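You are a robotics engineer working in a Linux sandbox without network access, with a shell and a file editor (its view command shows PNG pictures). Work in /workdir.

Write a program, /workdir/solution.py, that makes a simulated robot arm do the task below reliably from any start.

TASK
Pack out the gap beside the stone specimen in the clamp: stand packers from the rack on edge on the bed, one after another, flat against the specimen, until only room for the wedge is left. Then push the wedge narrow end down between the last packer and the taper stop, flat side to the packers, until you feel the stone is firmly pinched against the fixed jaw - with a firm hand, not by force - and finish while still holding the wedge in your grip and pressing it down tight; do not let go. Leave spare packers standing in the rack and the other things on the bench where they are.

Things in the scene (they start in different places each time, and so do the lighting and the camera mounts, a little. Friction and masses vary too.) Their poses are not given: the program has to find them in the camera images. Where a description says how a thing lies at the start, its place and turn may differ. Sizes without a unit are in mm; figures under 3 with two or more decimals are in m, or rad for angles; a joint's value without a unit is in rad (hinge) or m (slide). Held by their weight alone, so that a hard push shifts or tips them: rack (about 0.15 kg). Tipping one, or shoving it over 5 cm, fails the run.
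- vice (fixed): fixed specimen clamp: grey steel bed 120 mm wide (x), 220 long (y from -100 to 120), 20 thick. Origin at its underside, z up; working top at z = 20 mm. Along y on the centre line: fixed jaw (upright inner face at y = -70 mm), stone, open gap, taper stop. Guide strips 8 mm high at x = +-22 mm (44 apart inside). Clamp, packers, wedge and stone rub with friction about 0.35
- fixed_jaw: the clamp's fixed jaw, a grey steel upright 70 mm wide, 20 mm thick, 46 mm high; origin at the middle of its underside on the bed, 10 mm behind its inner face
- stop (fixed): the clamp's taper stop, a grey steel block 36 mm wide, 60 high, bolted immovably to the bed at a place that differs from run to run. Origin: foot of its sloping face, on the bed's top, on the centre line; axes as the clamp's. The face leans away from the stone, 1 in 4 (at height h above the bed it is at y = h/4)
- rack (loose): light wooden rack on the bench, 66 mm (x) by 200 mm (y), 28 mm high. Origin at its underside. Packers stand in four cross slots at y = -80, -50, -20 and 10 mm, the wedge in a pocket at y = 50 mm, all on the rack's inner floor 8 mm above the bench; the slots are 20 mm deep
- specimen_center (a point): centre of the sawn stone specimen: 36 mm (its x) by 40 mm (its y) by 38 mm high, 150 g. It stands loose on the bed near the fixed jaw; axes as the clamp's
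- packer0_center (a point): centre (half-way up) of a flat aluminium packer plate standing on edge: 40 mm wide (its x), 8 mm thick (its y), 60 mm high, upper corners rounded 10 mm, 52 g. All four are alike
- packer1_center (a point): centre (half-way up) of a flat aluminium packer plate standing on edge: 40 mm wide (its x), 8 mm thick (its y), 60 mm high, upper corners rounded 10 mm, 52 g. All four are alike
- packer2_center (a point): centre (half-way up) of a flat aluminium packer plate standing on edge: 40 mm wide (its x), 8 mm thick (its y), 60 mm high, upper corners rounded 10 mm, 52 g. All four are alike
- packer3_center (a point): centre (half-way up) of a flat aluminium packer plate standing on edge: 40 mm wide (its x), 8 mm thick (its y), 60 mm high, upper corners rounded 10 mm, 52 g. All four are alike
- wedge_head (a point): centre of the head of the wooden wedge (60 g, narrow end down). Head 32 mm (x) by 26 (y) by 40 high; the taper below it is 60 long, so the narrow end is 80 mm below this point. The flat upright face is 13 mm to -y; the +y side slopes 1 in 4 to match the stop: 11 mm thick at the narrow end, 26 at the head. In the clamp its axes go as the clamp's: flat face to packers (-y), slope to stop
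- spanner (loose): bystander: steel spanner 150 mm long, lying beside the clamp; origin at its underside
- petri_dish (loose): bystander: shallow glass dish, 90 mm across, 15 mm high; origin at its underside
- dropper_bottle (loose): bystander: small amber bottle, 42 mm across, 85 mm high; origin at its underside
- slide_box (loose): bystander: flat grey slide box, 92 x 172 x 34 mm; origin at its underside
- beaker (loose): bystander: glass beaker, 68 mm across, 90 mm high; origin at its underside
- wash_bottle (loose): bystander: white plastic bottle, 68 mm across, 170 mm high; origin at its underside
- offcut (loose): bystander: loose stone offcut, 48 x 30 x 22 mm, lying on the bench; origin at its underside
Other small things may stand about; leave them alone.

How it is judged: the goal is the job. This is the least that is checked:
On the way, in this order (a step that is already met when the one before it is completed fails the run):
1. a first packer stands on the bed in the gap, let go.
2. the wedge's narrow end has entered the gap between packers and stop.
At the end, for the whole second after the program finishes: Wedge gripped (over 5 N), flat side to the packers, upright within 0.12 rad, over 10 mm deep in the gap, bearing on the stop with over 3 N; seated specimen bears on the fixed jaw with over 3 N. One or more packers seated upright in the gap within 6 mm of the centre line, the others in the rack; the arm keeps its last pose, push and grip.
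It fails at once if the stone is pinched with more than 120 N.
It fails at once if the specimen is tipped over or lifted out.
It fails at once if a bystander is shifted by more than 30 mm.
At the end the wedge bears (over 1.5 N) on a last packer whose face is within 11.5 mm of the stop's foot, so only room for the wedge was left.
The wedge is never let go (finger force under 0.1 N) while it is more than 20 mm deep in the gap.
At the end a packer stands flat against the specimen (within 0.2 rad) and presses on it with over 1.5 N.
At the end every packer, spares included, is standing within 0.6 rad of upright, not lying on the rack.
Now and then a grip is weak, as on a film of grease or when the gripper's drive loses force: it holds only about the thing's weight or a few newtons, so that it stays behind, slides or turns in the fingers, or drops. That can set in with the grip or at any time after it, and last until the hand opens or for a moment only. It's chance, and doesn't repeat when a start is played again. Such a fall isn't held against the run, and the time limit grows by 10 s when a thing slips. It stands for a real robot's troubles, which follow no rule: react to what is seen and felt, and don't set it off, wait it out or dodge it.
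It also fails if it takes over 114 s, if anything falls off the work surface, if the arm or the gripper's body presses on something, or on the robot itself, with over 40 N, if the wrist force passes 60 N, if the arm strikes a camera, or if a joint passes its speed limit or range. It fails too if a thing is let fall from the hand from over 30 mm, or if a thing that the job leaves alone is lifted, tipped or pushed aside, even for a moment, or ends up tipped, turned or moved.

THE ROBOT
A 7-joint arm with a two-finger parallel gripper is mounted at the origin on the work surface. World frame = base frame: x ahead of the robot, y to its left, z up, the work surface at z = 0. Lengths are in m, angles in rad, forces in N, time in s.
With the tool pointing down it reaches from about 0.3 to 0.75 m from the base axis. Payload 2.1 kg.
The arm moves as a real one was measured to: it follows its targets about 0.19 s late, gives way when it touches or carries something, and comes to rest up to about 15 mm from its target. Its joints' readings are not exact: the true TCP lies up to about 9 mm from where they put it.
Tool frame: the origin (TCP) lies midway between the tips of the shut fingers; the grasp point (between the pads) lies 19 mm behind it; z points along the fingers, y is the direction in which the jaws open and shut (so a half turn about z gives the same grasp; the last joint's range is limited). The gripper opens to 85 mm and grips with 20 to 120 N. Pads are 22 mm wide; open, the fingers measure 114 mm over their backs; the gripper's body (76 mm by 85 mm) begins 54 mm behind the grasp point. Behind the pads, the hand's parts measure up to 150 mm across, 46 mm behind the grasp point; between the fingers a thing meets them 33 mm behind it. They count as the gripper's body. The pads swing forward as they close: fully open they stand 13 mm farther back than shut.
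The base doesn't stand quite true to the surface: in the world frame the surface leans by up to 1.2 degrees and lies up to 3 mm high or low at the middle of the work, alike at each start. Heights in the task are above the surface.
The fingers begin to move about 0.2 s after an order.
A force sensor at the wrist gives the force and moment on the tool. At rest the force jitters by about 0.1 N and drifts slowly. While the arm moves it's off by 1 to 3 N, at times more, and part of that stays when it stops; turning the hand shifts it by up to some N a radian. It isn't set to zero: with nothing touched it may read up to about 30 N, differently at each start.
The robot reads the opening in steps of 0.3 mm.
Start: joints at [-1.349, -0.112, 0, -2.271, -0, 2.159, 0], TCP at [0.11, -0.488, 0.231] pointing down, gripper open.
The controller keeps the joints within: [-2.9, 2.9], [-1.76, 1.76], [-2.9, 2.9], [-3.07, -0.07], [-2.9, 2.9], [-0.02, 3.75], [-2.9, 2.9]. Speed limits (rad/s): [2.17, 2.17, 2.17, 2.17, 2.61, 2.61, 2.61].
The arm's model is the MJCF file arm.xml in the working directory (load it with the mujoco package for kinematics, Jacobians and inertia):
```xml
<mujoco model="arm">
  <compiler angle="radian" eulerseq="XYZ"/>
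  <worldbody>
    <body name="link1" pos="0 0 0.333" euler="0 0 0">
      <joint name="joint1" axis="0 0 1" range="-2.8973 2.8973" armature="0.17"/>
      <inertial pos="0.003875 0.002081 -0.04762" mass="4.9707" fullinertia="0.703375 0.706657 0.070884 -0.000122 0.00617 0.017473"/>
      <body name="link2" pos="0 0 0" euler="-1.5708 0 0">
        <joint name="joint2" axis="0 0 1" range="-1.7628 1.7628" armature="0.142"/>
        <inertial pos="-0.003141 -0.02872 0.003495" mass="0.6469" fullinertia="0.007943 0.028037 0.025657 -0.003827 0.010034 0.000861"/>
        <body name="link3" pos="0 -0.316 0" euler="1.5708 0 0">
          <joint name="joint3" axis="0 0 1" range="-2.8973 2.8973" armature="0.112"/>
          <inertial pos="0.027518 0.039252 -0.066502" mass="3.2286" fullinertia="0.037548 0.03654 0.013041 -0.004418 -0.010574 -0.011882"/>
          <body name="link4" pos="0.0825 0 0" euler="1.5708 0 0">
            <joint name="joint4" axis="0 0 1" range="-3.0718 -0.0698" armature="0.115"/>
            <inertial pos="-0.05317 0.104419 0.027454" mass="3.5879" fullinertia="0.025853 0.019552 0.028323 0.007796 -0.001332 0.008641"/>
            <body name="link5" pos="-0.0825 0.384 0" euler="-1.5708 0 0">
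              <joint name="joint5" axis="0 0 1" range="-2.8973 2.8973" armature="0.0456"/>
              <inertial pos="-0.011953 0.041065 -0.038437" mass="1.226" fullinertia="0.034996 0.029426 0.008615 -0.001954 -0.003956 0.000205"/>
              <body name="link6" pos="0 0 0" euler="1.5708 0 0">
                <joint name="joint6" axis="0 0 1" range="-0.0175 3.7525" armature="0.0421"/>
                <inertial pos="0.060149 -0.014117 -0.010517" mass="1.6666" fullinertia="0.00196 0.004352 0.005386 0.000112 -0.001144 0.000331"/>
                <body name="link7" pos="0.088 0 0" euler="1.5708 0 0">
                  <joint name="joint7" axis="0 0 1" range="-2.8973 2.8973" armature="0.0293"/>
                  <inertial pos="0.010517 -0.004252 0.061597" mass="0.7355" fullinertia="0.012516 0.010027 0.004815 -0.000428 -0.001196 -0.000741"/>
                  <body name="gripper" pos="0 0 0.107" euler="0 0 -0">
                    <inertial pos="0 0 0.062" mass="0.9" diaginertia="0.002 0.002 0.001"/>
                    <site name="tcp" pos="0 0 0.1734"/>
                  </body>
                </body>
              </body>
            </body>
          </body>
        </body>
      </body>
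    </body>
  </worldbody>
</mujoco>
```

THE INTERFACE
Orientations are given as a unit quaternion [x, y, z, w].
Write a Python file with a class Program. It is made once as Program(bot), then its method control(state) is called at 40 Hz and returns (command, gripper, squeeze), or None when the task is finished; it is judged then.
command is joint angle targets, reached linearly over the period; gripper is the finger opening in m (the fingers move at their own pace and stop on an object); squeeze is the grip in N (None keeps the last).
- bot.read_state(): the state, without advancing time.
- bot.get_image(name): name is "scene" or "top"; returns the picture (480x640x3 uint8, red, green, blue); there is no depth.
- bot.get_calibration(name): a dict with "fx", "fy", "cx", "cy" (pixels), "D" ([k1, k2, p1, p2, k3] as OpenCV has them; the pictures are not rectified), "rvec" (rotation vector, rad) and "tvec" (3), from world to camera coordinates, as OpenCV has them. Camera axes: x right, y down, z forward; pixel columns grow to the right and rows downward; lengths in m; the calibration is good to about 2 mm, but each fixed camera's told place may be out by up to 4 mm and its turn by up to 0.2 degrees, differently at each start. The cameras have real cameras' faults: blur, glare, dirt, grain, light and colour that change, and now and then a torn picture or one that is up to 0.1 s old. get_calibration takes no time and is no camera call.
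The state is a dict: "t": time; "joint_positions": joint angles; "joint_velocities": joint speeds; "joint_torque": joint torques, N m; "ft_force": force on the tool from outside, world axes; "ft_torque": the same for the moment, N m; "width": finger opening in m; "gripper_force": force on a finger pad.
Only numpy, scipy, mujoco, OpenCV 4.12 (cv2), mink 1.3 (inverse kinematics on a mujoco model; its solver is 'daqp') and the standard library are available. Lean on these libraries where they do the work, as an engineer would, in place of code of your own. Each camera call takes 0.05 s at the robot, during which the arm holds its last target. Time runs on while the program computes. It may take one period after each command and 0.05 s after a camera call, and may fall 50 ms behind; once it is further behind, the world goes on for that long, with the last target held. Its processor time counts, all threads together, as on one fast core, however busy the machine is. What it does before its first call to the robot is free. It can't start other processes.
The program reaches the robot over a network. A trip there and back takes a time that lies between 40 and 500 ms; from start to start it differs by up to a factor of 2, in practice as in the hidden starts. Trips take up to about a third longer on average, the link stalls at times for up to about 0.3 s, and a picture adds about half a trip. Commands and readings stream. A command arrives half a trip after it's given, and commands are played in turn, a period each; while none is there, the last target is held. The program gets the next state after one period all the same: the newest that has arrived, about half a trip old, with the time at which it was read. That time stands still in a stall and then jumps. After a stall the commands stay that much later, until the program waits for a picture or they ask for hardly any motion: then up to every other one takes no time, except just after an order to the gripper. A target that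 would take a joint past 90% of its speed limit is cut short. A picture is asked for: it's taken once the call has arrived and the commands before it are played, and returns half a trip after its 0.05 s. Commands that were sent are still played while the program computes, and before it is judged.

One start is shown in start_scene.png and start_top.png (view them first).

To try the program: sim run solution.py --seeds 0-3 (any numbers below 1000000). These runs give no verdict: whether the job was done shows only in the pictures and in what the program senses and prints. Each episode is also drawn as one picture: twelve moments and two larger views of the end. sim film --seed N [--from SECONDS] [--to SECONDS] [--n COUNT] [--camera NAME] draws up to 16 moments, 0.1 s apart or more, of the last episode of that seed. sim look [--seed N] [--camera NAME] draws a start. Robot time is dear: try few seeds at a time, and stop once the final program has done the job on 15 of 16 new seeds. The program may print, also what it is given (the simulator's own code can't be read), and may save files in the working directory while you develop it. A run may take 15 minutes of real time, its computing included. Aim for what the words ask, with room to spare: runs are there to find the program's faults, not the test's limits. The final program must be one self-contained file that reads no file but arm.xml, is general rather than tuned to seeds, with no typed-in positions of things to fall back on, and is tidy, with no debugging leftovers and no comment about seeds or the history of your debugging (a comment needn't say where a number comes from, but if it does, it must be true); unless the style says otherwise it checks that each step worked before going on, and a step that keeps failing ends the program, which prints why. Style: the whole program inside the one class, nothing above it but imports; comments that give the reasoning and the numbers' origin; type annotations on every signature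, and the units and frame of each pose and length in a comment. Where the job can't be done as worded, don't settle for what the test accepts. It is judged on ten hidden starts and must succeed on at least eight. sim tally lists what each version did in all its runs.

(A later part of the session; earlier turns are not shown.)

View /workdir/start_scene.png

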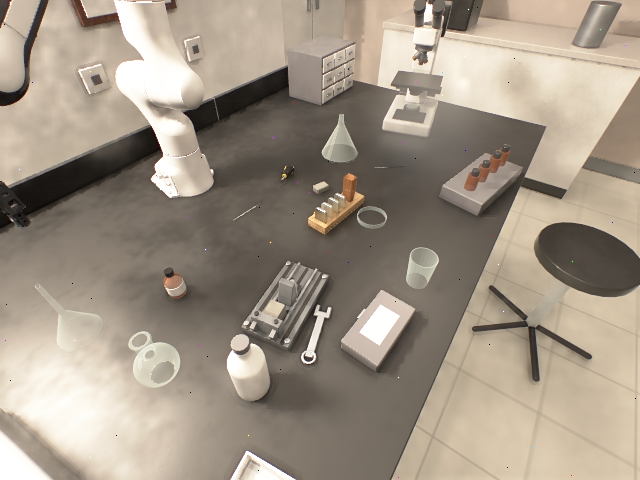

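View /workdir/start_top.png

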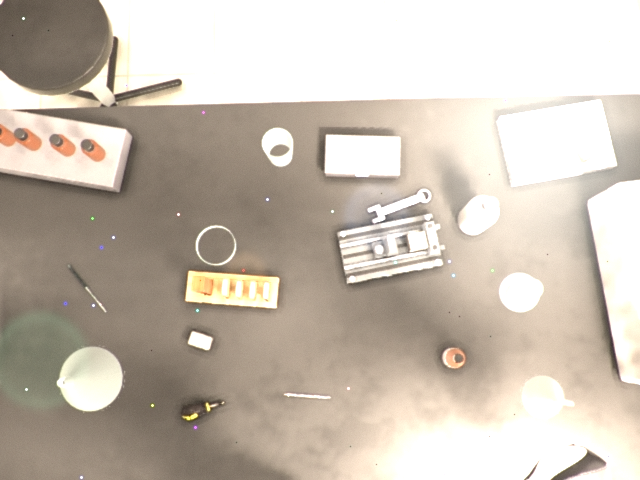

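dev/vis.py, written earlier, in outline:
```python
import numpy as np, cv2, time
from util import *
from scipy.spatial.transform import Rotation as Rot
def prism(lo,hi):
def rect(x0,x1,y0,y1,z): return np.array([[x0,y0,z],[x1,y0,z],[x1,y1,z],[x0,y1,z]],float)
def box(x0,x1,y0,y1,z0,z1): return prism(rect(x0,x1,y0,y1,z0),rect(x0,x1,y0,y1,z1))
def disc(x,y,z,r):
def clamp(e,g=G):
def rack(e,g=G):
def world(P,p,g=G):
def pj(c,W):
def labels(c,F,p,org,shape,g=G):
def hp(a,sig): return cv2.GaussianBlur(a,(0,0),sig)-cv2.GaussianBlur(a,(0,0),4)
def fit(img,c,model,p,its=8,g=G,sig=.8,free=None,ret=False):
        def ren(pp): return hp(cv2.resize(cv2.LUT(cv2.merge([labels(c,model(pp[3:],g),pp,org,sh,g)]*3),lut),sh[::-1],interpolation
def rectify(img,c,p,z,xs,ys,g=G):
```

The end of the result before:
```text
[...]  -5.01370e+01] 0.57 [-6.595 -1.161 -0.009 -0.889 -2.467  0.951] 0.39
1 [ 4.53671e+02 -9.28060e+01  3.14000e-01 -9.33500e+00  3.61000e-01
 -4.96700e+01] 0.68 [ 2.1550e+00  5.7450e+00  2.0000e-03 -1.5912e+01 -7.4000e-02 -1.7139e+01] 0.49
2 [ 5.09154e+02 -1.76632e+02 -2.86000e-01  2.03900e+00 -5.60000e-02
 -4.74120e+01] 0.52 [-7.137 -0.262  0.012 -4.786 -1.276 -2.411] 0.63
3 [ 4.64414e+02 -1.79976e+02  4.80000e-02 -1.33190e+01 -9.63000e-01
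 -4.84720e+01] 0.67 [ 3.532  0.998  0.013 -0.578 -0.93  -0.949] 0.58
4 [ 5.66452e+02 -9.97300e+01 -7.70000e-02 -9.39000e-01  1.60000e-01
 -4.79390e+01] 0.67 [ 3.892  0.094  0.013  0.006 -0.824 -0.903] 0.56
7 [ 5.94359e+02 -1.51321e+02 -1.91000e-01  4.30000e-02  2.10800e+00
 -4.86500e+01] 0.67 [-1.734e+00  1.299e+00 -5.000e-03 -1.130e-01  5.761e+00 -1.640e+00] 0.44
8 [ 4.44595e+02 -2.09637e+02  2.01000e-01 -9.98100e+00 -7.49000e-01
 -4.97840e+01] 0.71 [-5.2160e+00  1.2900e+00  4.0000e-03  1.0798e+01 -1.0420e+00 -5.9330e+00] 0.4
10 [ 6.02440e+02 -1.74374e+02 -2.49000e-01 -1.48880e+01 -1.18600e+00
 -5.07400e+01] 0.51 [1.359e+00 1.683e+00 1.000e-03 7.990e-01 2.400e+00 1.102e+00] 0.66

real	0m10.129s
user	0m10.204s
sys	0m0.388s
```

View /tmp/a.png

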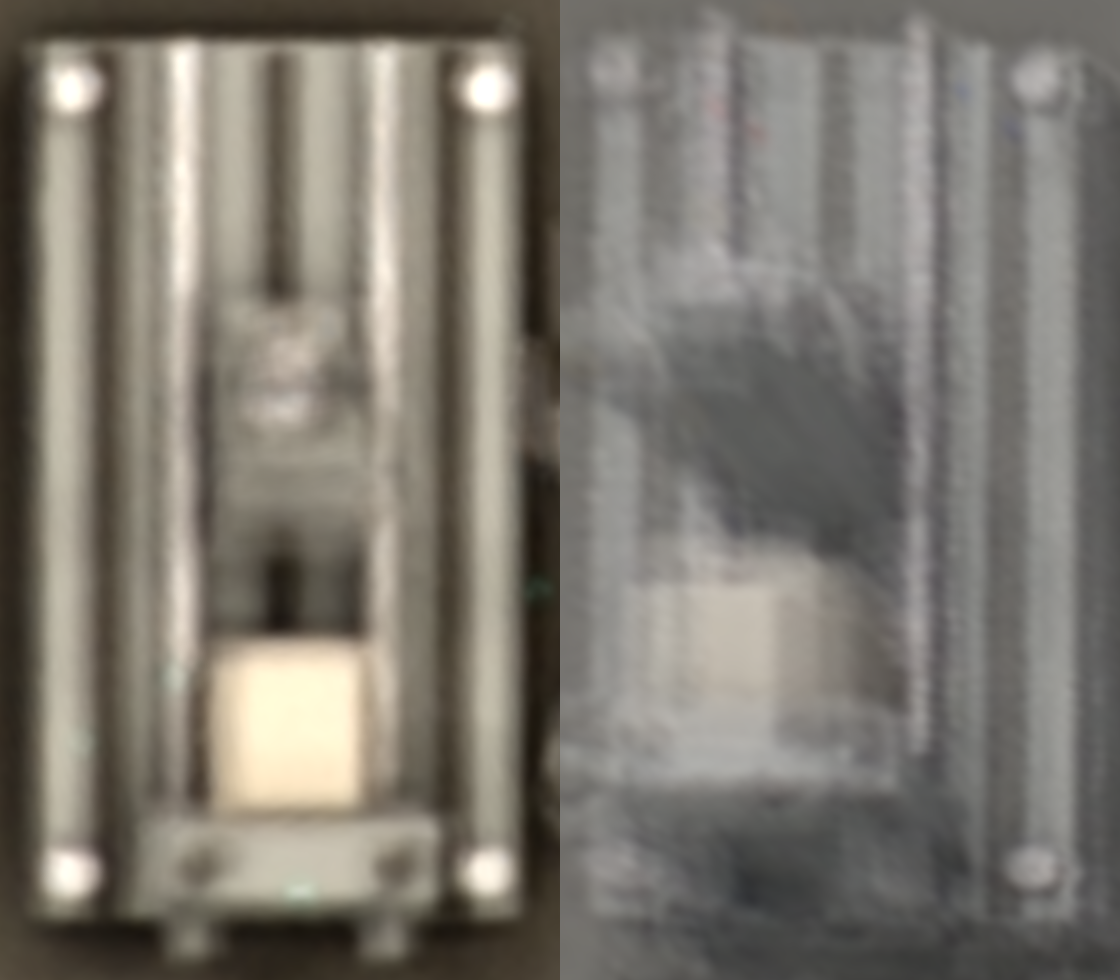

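```bash
cd /workdir; cat > /tmp/v.py <<'E'
import sys; sys.path.insert(0,'/workdir/dev')
from vis import *
cl={0:(363,303,-.31),1:(346,307,.31),2:(375,287,-.27),3:(390,297,0),4:(351,260,-.05),5:(390,263,-.1),6:(380,302,-.05),7:(377,247,-.19),8:(386,315,.17),9:(417,299,.17),10:(374,235,-.25),11:(422,245,-.25)}
rows=[];out={}
for k,(u,v,a) in cl.items():
    d=load(k); t=prep(d['top']); P=back(d['top_cal'],(u,v),.02)*1000
    best=max((fit(t,d['top_cal'],clamp,[P[0],P[1]-10,a,ys,0,-49],8) for ys in(-14,-7,0)),key=lambda x:x[1])
    p=best[0]; sc=prep(d['scene'])
    s=fit(sc,d['scene_cal'],clamp,p,10,free=[0,1,2])
    out[k]=(p,s[0]); print(k,p.round(2),round(best[1],2),(s[0]-p).round(3),round(s[1],2))
    row=[]
    for im,c,pp in((t,d['top_cal'],p),(sc,d['scene_cal'],s[0])):
        u=pj(c,world(np.array([0,pp[3]+15,45.]),pp)).astype(int); o=u-20
        I=im[o[1]:o[1]+40,o[0]:o[0]+40]; I=cv2.resize(np.clip((I-I.min())/(np.percentile(I,99)-I.min()),0,1)*255,None,fx=8,fy=8,interpolation=cv2.INTER_CUBIC)
        I=np.clip(I,0,255).astype(np.uint8); L=cv2.resize(labels(c,clamp(pp[3:]),pp,o,(40,40)),None,fx=2,fy=2,interpolation=0)
        J=I.copy(); J[(L!=np.roll(L,1,0))|(L!=np.roll(L,1,1))]=(255,0,0); row+=[J] if c is d['top_cal'] else [I,J]
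    rows.append(np.hstack(row))
pickle.dump(out,open('dev/clfit.pkl','wb'))
cv2.imwrite('/tmp/a.png',np.vstack([np.hstack(rows[i:i+2]) for i in range(0,12,2)])[...,::-1])
E
time python -W ignore /tmp/v.py
```

View /tmp/a.png

```text
0 [ 4.6838e+02 -1.4546e+02 -3.4000e-01  7.2000e-01  6.4000e-01 -4.9950e+01] 0.57 [-4.861e+00 -3.748e+00 -4.000e-03  0.000e+00  0.000e+00  0.000e+00] 0.32
1 [ 4.5365e+02 -9.2750e+01  3.1000e-01 -9.2200e+00  4.1000e-01 -4.9720e+01] 0.68 [ 7.117e+00 -9.430e+00  1.000e-03  0.000e+00  0.000e+00  0.000e+00] 0.71
2 [ 5.0915e+02 -1.7662e+02 -2.9000e-01  1.5600e+00 -1.0000e-01 -4.7400e+01] 0.52 [-7.341 -0.96   0.009  0.     0.     0.   ] 0.61
3 [ 4.6442e+02 -1.7995e+02  5.0000e-02 -1.2890e+01 -9.9000e-01 -4.8500e+01] 0.67 [3.5   0.731 0.013 0.    0.    0.   ] 0.58
4 [ 5.6646e+02 -9.9710e+01 -8.0000e-02 -9.9000e-01  1.7000e-01 -4.8000e+01] 0.67 [3.733 0.331 0.011 0.    0.    0.   ] 0.57
5 [ 5.4491e+02 -2.0676e+02 -1.6000e-01 -5.9500e+00 -1.4900e+00 -4.7340e+01] 0.49 [ 0.556 -4.645  0.017  0.     0.     0.   ] 0.62
6 [ 4.7380e+02 -1.8297e+02 -8.0000e-02 -3.3000e+00 -1.3000e-01 -5.2210e+01] 0.71 [4.208e+00 1.489e+00 4.000e-03 0.000e+00 0.000e+00 0.000e+00] 0.6
7 [ 5.9437e+02 -1.5135e+02 -1.9000e-01  8.0000e-02  2.0700e+00 -4.8600e+01] 0.67 [-1.414e+00  9.040e-01 -1.000e-03  0.000e+00  0.000e+00  0.000e+00] 0.39
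8 [ 4.4460e+02 -2.0967e+02  2.0000e-01 -9.9200e+00 -7.6000e-01 -4.9760e+01] 0.71 [-4.986e+00  8.930e-01  4.000e-03  0.000e+00  0.000e+00  0.000e+00] 0.37
9 [ 4.8142e+02 -2.6243e+02  1.9000e-01  2.7300e+00 -3.7700e+00 -4.4580e+01] 0.63 [-3.828 -2.042  0.013  0.     0.     0.   ] 0.66
10 [ 6.0243e+02 -1.7435e+02 -2.5000e-01 -1.4930e+01 -9.4000e-01 -5.0710e+01] 0.51 [1.695 2.26  0.003 0.    0.    0.   ] 0.66
11 [ 5.8964e+02 -2.6395e+02 -3.2000e-01  6.0000e-02 -1.4000e+00 -4.7260e+01] 0.45 [ 1.660e+00 -3.763e+00 -1.000e-03  0.000e+00  0.000e+00  0.000e+00] 0.54

real	0m11.669s
user	0m12.114s
sys	0m0.128s
```

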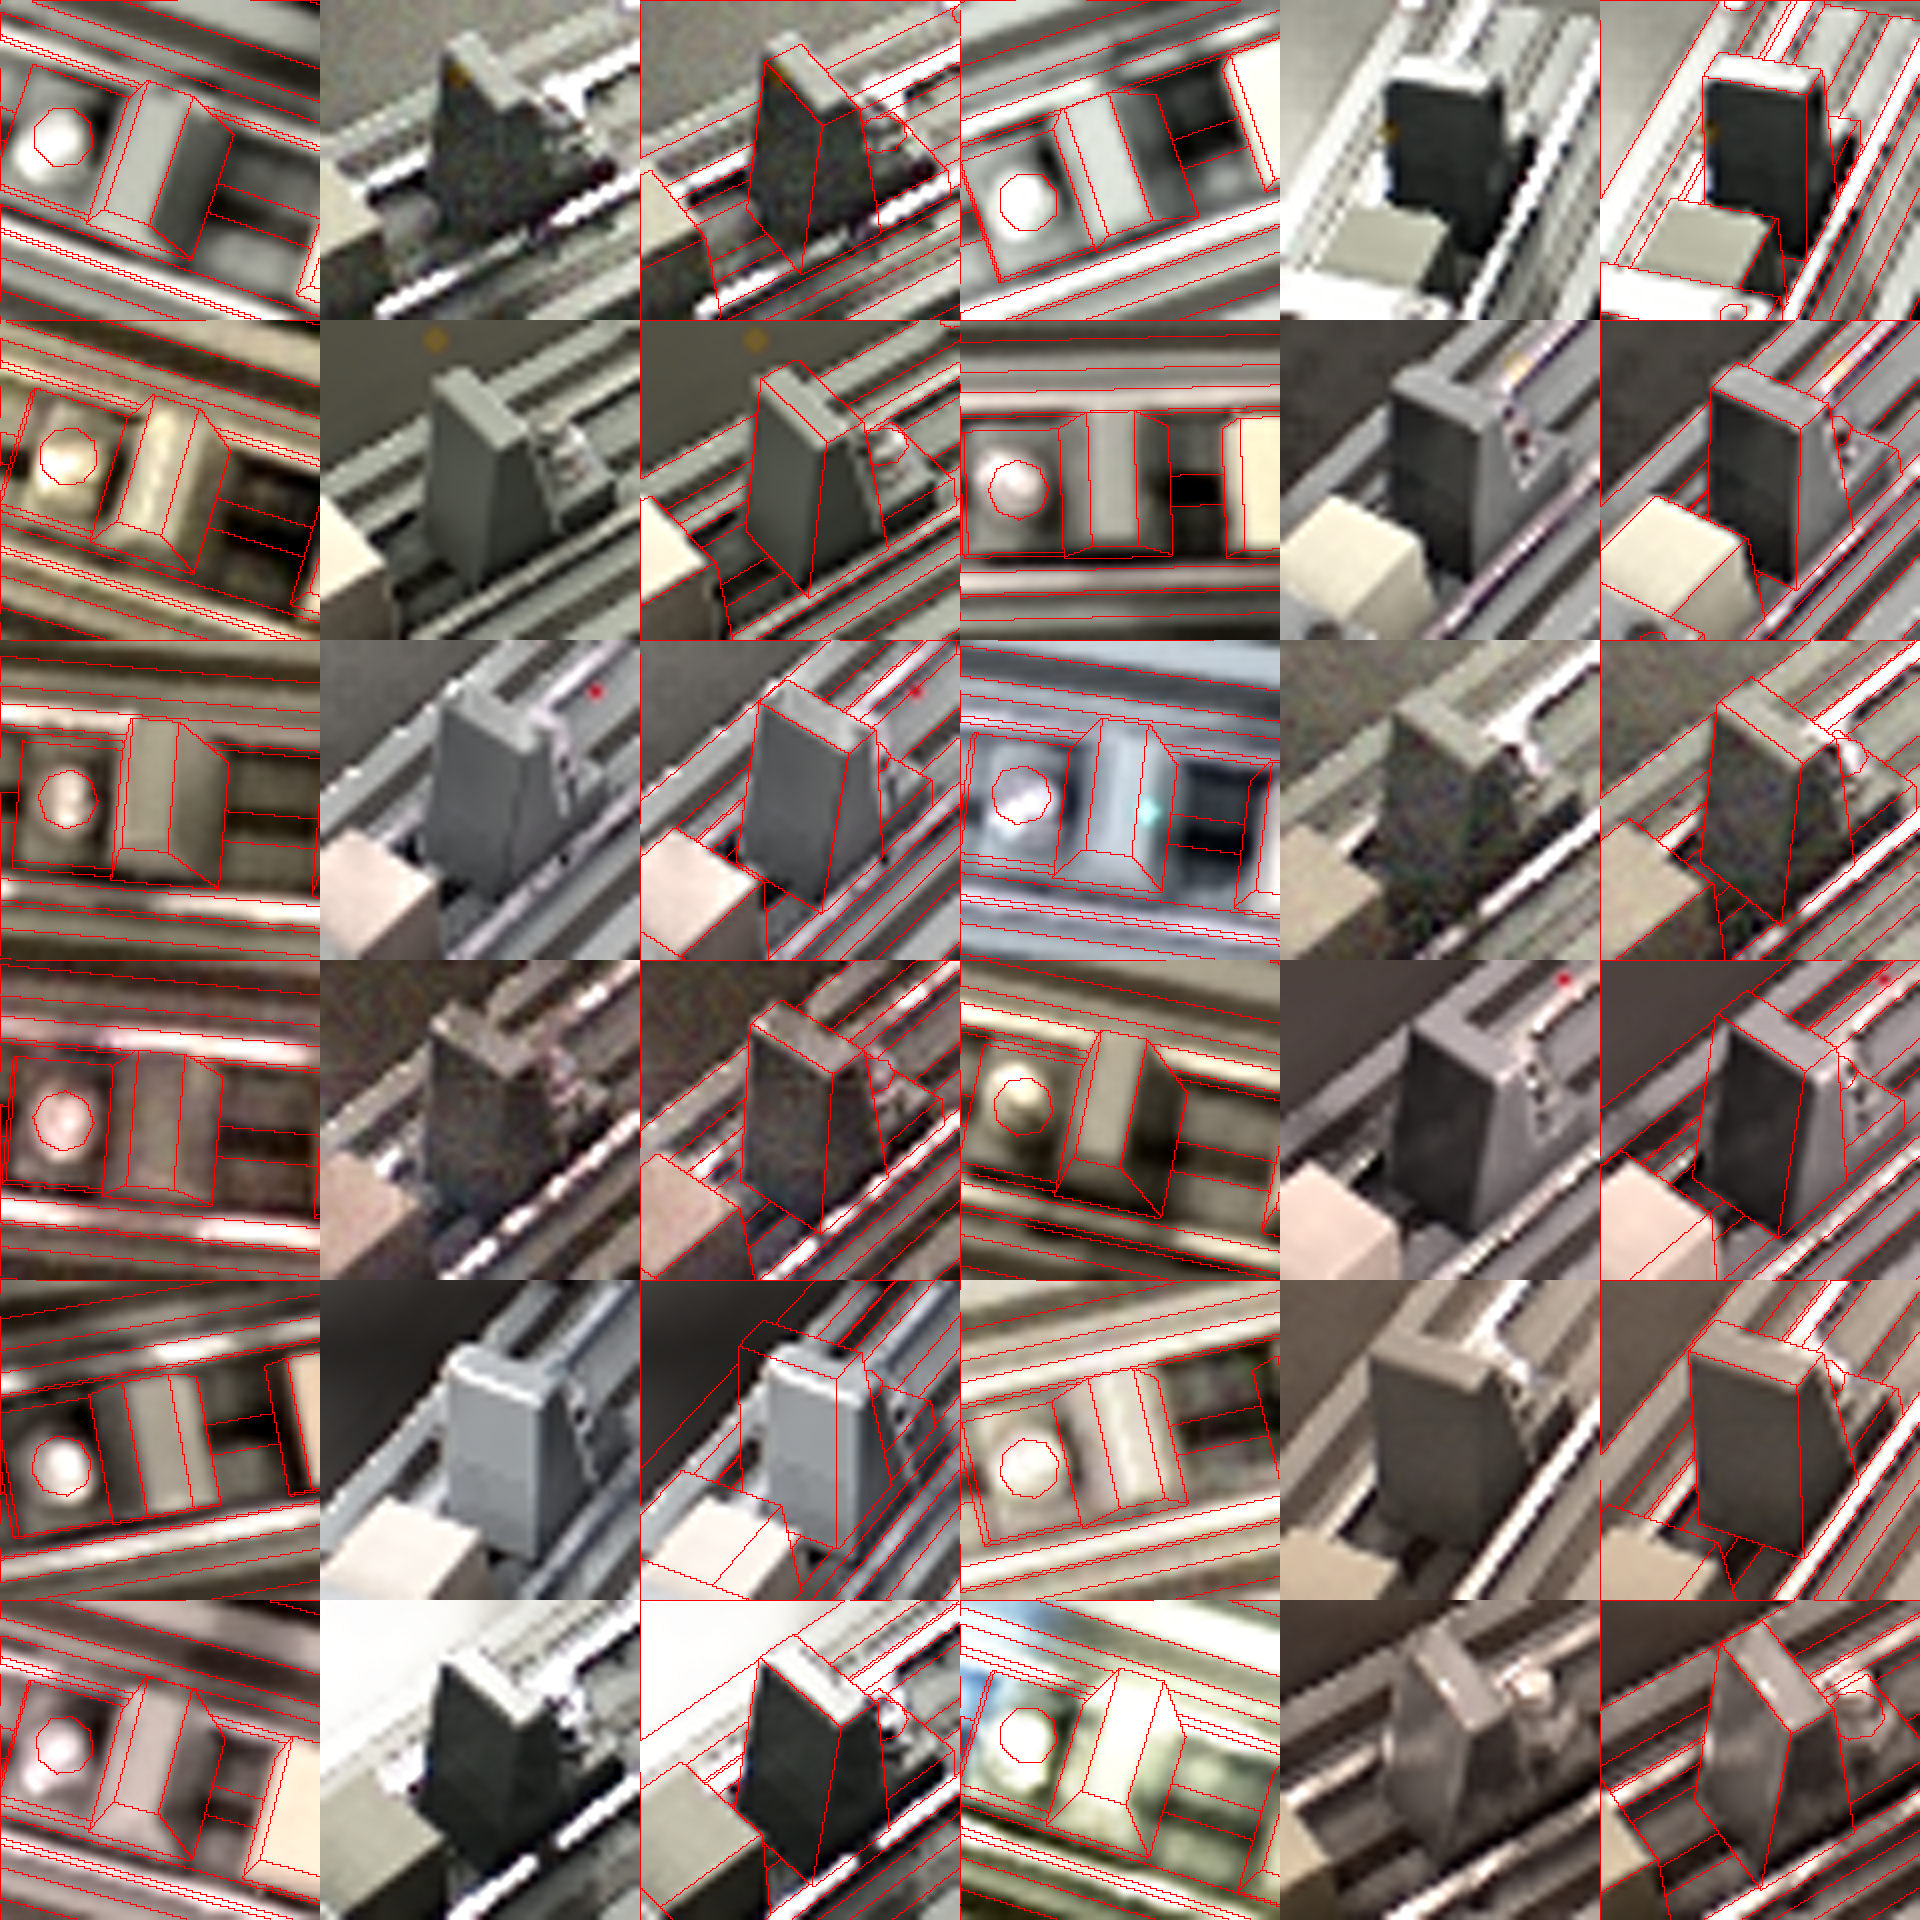

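```bash
cd /workdir; cat >> dev/vis.py <<'E'

def shifts(img,c,F,p,R=4,g=G,sig=.8):
    uv=pj(c,world(np.vstack(F),p,g)); org=uv.min(0).astype(int)-7; end=uv.max(0).astype(int)+8
    sh=tuple((end-org)[::-1]); n=sh[0]*sh[1]; K=len(F)+1
    pix=(np.arange(sh[0]*S)[:,None]//S*sh[1]+np.arange(sh[1]*S)//S)
    A=np.bincount((pix*K+labels(c,F,p,org,sh,g)).ravel(),minlength=n*K).reshape(*sh,K).astype(np.float32)/S**2
    m=cv2.dilate((A[...,0]<.99).astype(np.uint8),np.ones((5,5),np.uint8))>0
    A=hp(A,sig)[m]; H=hp(img,.5); vv,uu=np.nonzero(m); M=np.linalg.inv(A.T@A+.02*np.eye(K)); best=(-1,0)
    for du in range(-R,R+1):
        for dv in range(-R,R+1):
            y=H[vv+org[1]+dv,uu+org[0]+du]; b=A.T@y; q=(b*(M@b)).sum()/(y*y).sum()
            if q>best[0]: best=(q,(du,dv))
    u0=pj(c,world(np.array([[0,0,20.]]),p,g))[0]
    J=np.stack([pj(c,world(np.array([[0,0,20.]]),p+np.eye(len(p))[i],g))[0]-u0 for i in(0,1)],1)
    p=p.copy(); p[:2]+=np.linalg.solve(J,best[1]); return p,best[0]
def clamp(e,g=G):
    ys,sx,sy=e
    F=box(-60,60,-100,120,0,20)
    F+=[rect(x-w,x+w,-100,120,20) for x,w in((-g['gx'],g['gw']),(0,g['cw']),(g['gx'],g['gw']))]
    F+=[disc(s*g['bx'],y,g['bh'],g['br']) for s in(-1,1) for y in(g['by0'],g['by1'])]
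    F+=box(-g['s1'],-22,g['sy0'],g['sy1'],20,28)+box(22,g['s1'],g['sy0'],g['sy1'],20,28)
    F+=box(-g['fw'],g['fw'],ys+20,ys+g['fy'],20,20+g['fh'])+[disc(0,ys+g['oy'],20+g['oh'],g['orr'])]
    F+=prism(rect(-18,18,ys+2,ys+g['sb'],28),rect(-18,18,ys+15,ys+g['st'],80))
    F+=box(sx-18,sx+18,sy-20,sy+20,28,58)
    F+=box(-35,35,-90,-70,20,66)+[disc(s*g['jx'],-80,66,g['jr']) for s in(-1,1)]
    for s in(-1,1): F+=box(s*g['lx']-g['lw'],s*g['lx']+g['lw'],g['ly'],-90,20,20+g['lh'])
    return F
E
cat > /tmp/v.py <<'E'
import sys; sys.path.insert(0,'/workdir/dev')
from vis import *
from multiprocessing import Pool
np.set_printoptions(suppress=True,precision=2,linewidth=150)
out=pickle.load(open('dev/clfit.pkl','rb'))
D={k:load(k) for k in out}; IM={k:(prep(D[k]['top']),prep(D[k]['scene'])) for k in out}
def refit(a):
    k,p,g=a; d=D[k]
    t=fit(IM[k][0],d['top_cal'],clamp,p,6,g); s,_=shifts(IM[k][1],d['scene_cal'],clamp(t[0][3:],g),t[0],g=g)
    s=fit(IM[k][1],d['scene_cal'],clamp,s,8,g); return t,s
def score(a):
    k,(t,s),g=a; d=D[k]
    return fit(IM[k][0],d['top_cal'],clamp,t[0],1,g,free=[0])[1]+fit(IM[k][1],d['scene_cal'],clamp,s[0],1,g,free=[0])[1]
g=dict(G)
with Pool(4) as P:
  R=P.map(refit,[(k,out[k][0],g) for k in out])
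  for rnd in range(4):
    b=np.mean(P.map(score,[(k,R[k],g) for k in out]))
    for key in 'bx by0 by1 br bh gx gw cw s1 sy0 sy1 st sb fy fh fw oy orr oh jx jr lx lw lh ly'.split():
        for sg in(1,-1):
            while True:
                h=dict(g); h[key]+=sg*(1 if rnd<2 else .5); v=np.mean(P.map(score,[(k,R[k],h) for k in out]))
                if v>b+1e-4: b=v;g=h
                else: break
    R=P.map(refit,[(k,R[k][0][0],g) for k in out]); print(b,g,flush=True)
for k in out: print(k,R[k][0][0],round(R[k][0][1],2),(R[k][1][0]-R[k][0][0])*[1,1,1000,1,1,1],round(R[k][1][1],2))
pickle.dump((g,R),open('dev/clfit2.pkl','wb'))
E
export OMP_NUM_THREADS=1 OPENBLAS_NUM_THREADS=1; time python -W ignore /tmp/v.py
```

```text
1.372708 {'bx': 53, 'by0': -88, 'by1': 108, 'br': 5.5, 'bh': 26, 'gx': 43, 'gw': 4, 'cw': 4, 's0': 22, 's1': 28, 'sy0': -71, 'sy1': 119, 'st': 29, 'sb': 30, 'fy': 57, 'fh': 16, 'fw': 17, 'oy': 45, 'orr': 9, 'oh': 31, 'jx': 24, 'jr': 6, 'lx': 21, 'lw': 6, 'lh': 27, 'ly': -105, 'ry0': -100, 'ry1': 100, 'wy': 50, 'slope': [0, 0], 'z0': 0}
1.5433248 {'bx': 52, 'by0': -88, 'by1': 108, 'br': 5.5, 'bh': 25, 'gx': 43, 'gw': 4, 'cw': 4, 's0': 22, 's1': 28, 'sy0': -70, 'sy1': 119, 'st': 29, 'sb': 30, 'fy': 56, 'fh': 15, 'fw': 17, 'oy': 46, 'orr': 9, 'oh': 31, 'jx': 24, 'jr': 6, 'lx': 24, 'lw': 5, 'lh': 28, 'ly': -105, 'ry0': -100, 'ry1': 100, 'wy': 50, 'slope': [0, 0], 'z0': 0}
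1.5501848 {'bx': 51.5, 'by0': -87.5, 'by1': 107.5, 'br': 5.5, 'bh': 25, 'gx': 43, 'gw': 4, 'cw': 3.5, 's0': 22, 's1': 28, 'sy0': -70, 'sy1': 119, 'st': 29, 'sb': 30.5, 'fy': 56, 'fh': 15, 'fw': 17.5, 'oy': 46, 'orr': 9, 'oh': 31, 'jx': 24.5, 'jr': 6, 'lx': 24, 'lw': 5, 'lh': 28, 'ly': -105, 'ry0': -100, 'ry1': 100, 'wy': 50, 'slope': [0, 0], 'z0': 0}
1.5507313 {'bx': 51.5, 'by0': -87.5, 'by1': 107.5, 'br': 5.5, 'bh': 25, 'gx': 43, 'gw': 4, 'cw': 3.5, 's0': 22, 's1': 28, 'sy0': -70.5, 'sy1': 118.5, 'st': 29, 'sb': 30.5, 'fy': 56, 'fh': 15, 'fw': 17.0, 'oy': 46, 'orr': 9, 'oh': 31, 'jx': 24.5, 'jr': 6, 'lx': 24, 'lw': 5, 'lh': 28, 'ly': -105, 'ry0': -100, 'ry1': 100, 'wy': 50, 'slope': [0, 0], 'z0': 0}
0 [ 465.46 -144.65   -0.34    0.77    0.53  -47.09] 0.85 [-6.55 -1.19  4.99  0.51  0.56 -1.93] 0.62
1 [454.64 -92.95   0.31  -9.26  -0.64 -47.36] 0.85 [ 5.96 -8.99  1.52 -0.5   1.38 -3.42] 0.76
2 [ 505.41 -175.53   -0.29   -1.02    2.84  -47.72] 0.83 [-3.84 -1.15  5.08 -2.01 -3.59 -2.15] 0.75
3 [ 464.8  -179.27    0.05  -14.03   -0.86  -47.43] 0.86 [ 1.01  0.04  3.12  0.81  1.13 -1.58] 0.65
4 [ 567.41 -100.04   -0.08   -1.55   -0.91  -46.99] 0.81 [ 1.98  0.66  7.75  0.46  1.2  -1.34] 0.75
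5 [ 541.46 -206.68   -0.15   -6.58   -1.63  -49.72] 0.85 [ 3.98 -3.97  9.78 -3.04  1.06 -0.99] 0.67
6 [ 474.43 -182.82   -0.08   -4.32   -1.01  -49.06] 0.84 [ 3.11  1.37 -1.1  -0.77  2.3   0.01] 0.75
7 [ 594.85 -151.33   -0.19    0.02    2.07  -48.22] 0.82 [ 2.65 -0.63 -3.11 -0.52  0.18 -1.05] 0.68
8 [ 444.97 -209.75    0.2   -11.13   -1.06  -49.61] 0.85 [ 7.71 -2.46  4.08  0.29  1.28 -0.31] 0.73
9 [ 482.26 -262.66    0.19    2.37    1.34  -44.64] 0.88 [-5.09 -1.71  8.56 -1.42  1.09 -4.72] 0.81
10 [ 598.73 -173.79   -0.25  -14.83    2.16  -48.05] 0.8 [5.05 0.95 0.92 0.54 0.15 1.65] 0.7
11 [ 585.44 -263.36   -0.33    4.27    2.97  -46.83] 0.76 [ 5.16 -4.51 -1.44 -4.23 -3.93 -1.  ] 0.73

real	0m39.511s
user	2m12.568s
sys	0m0.654s
```

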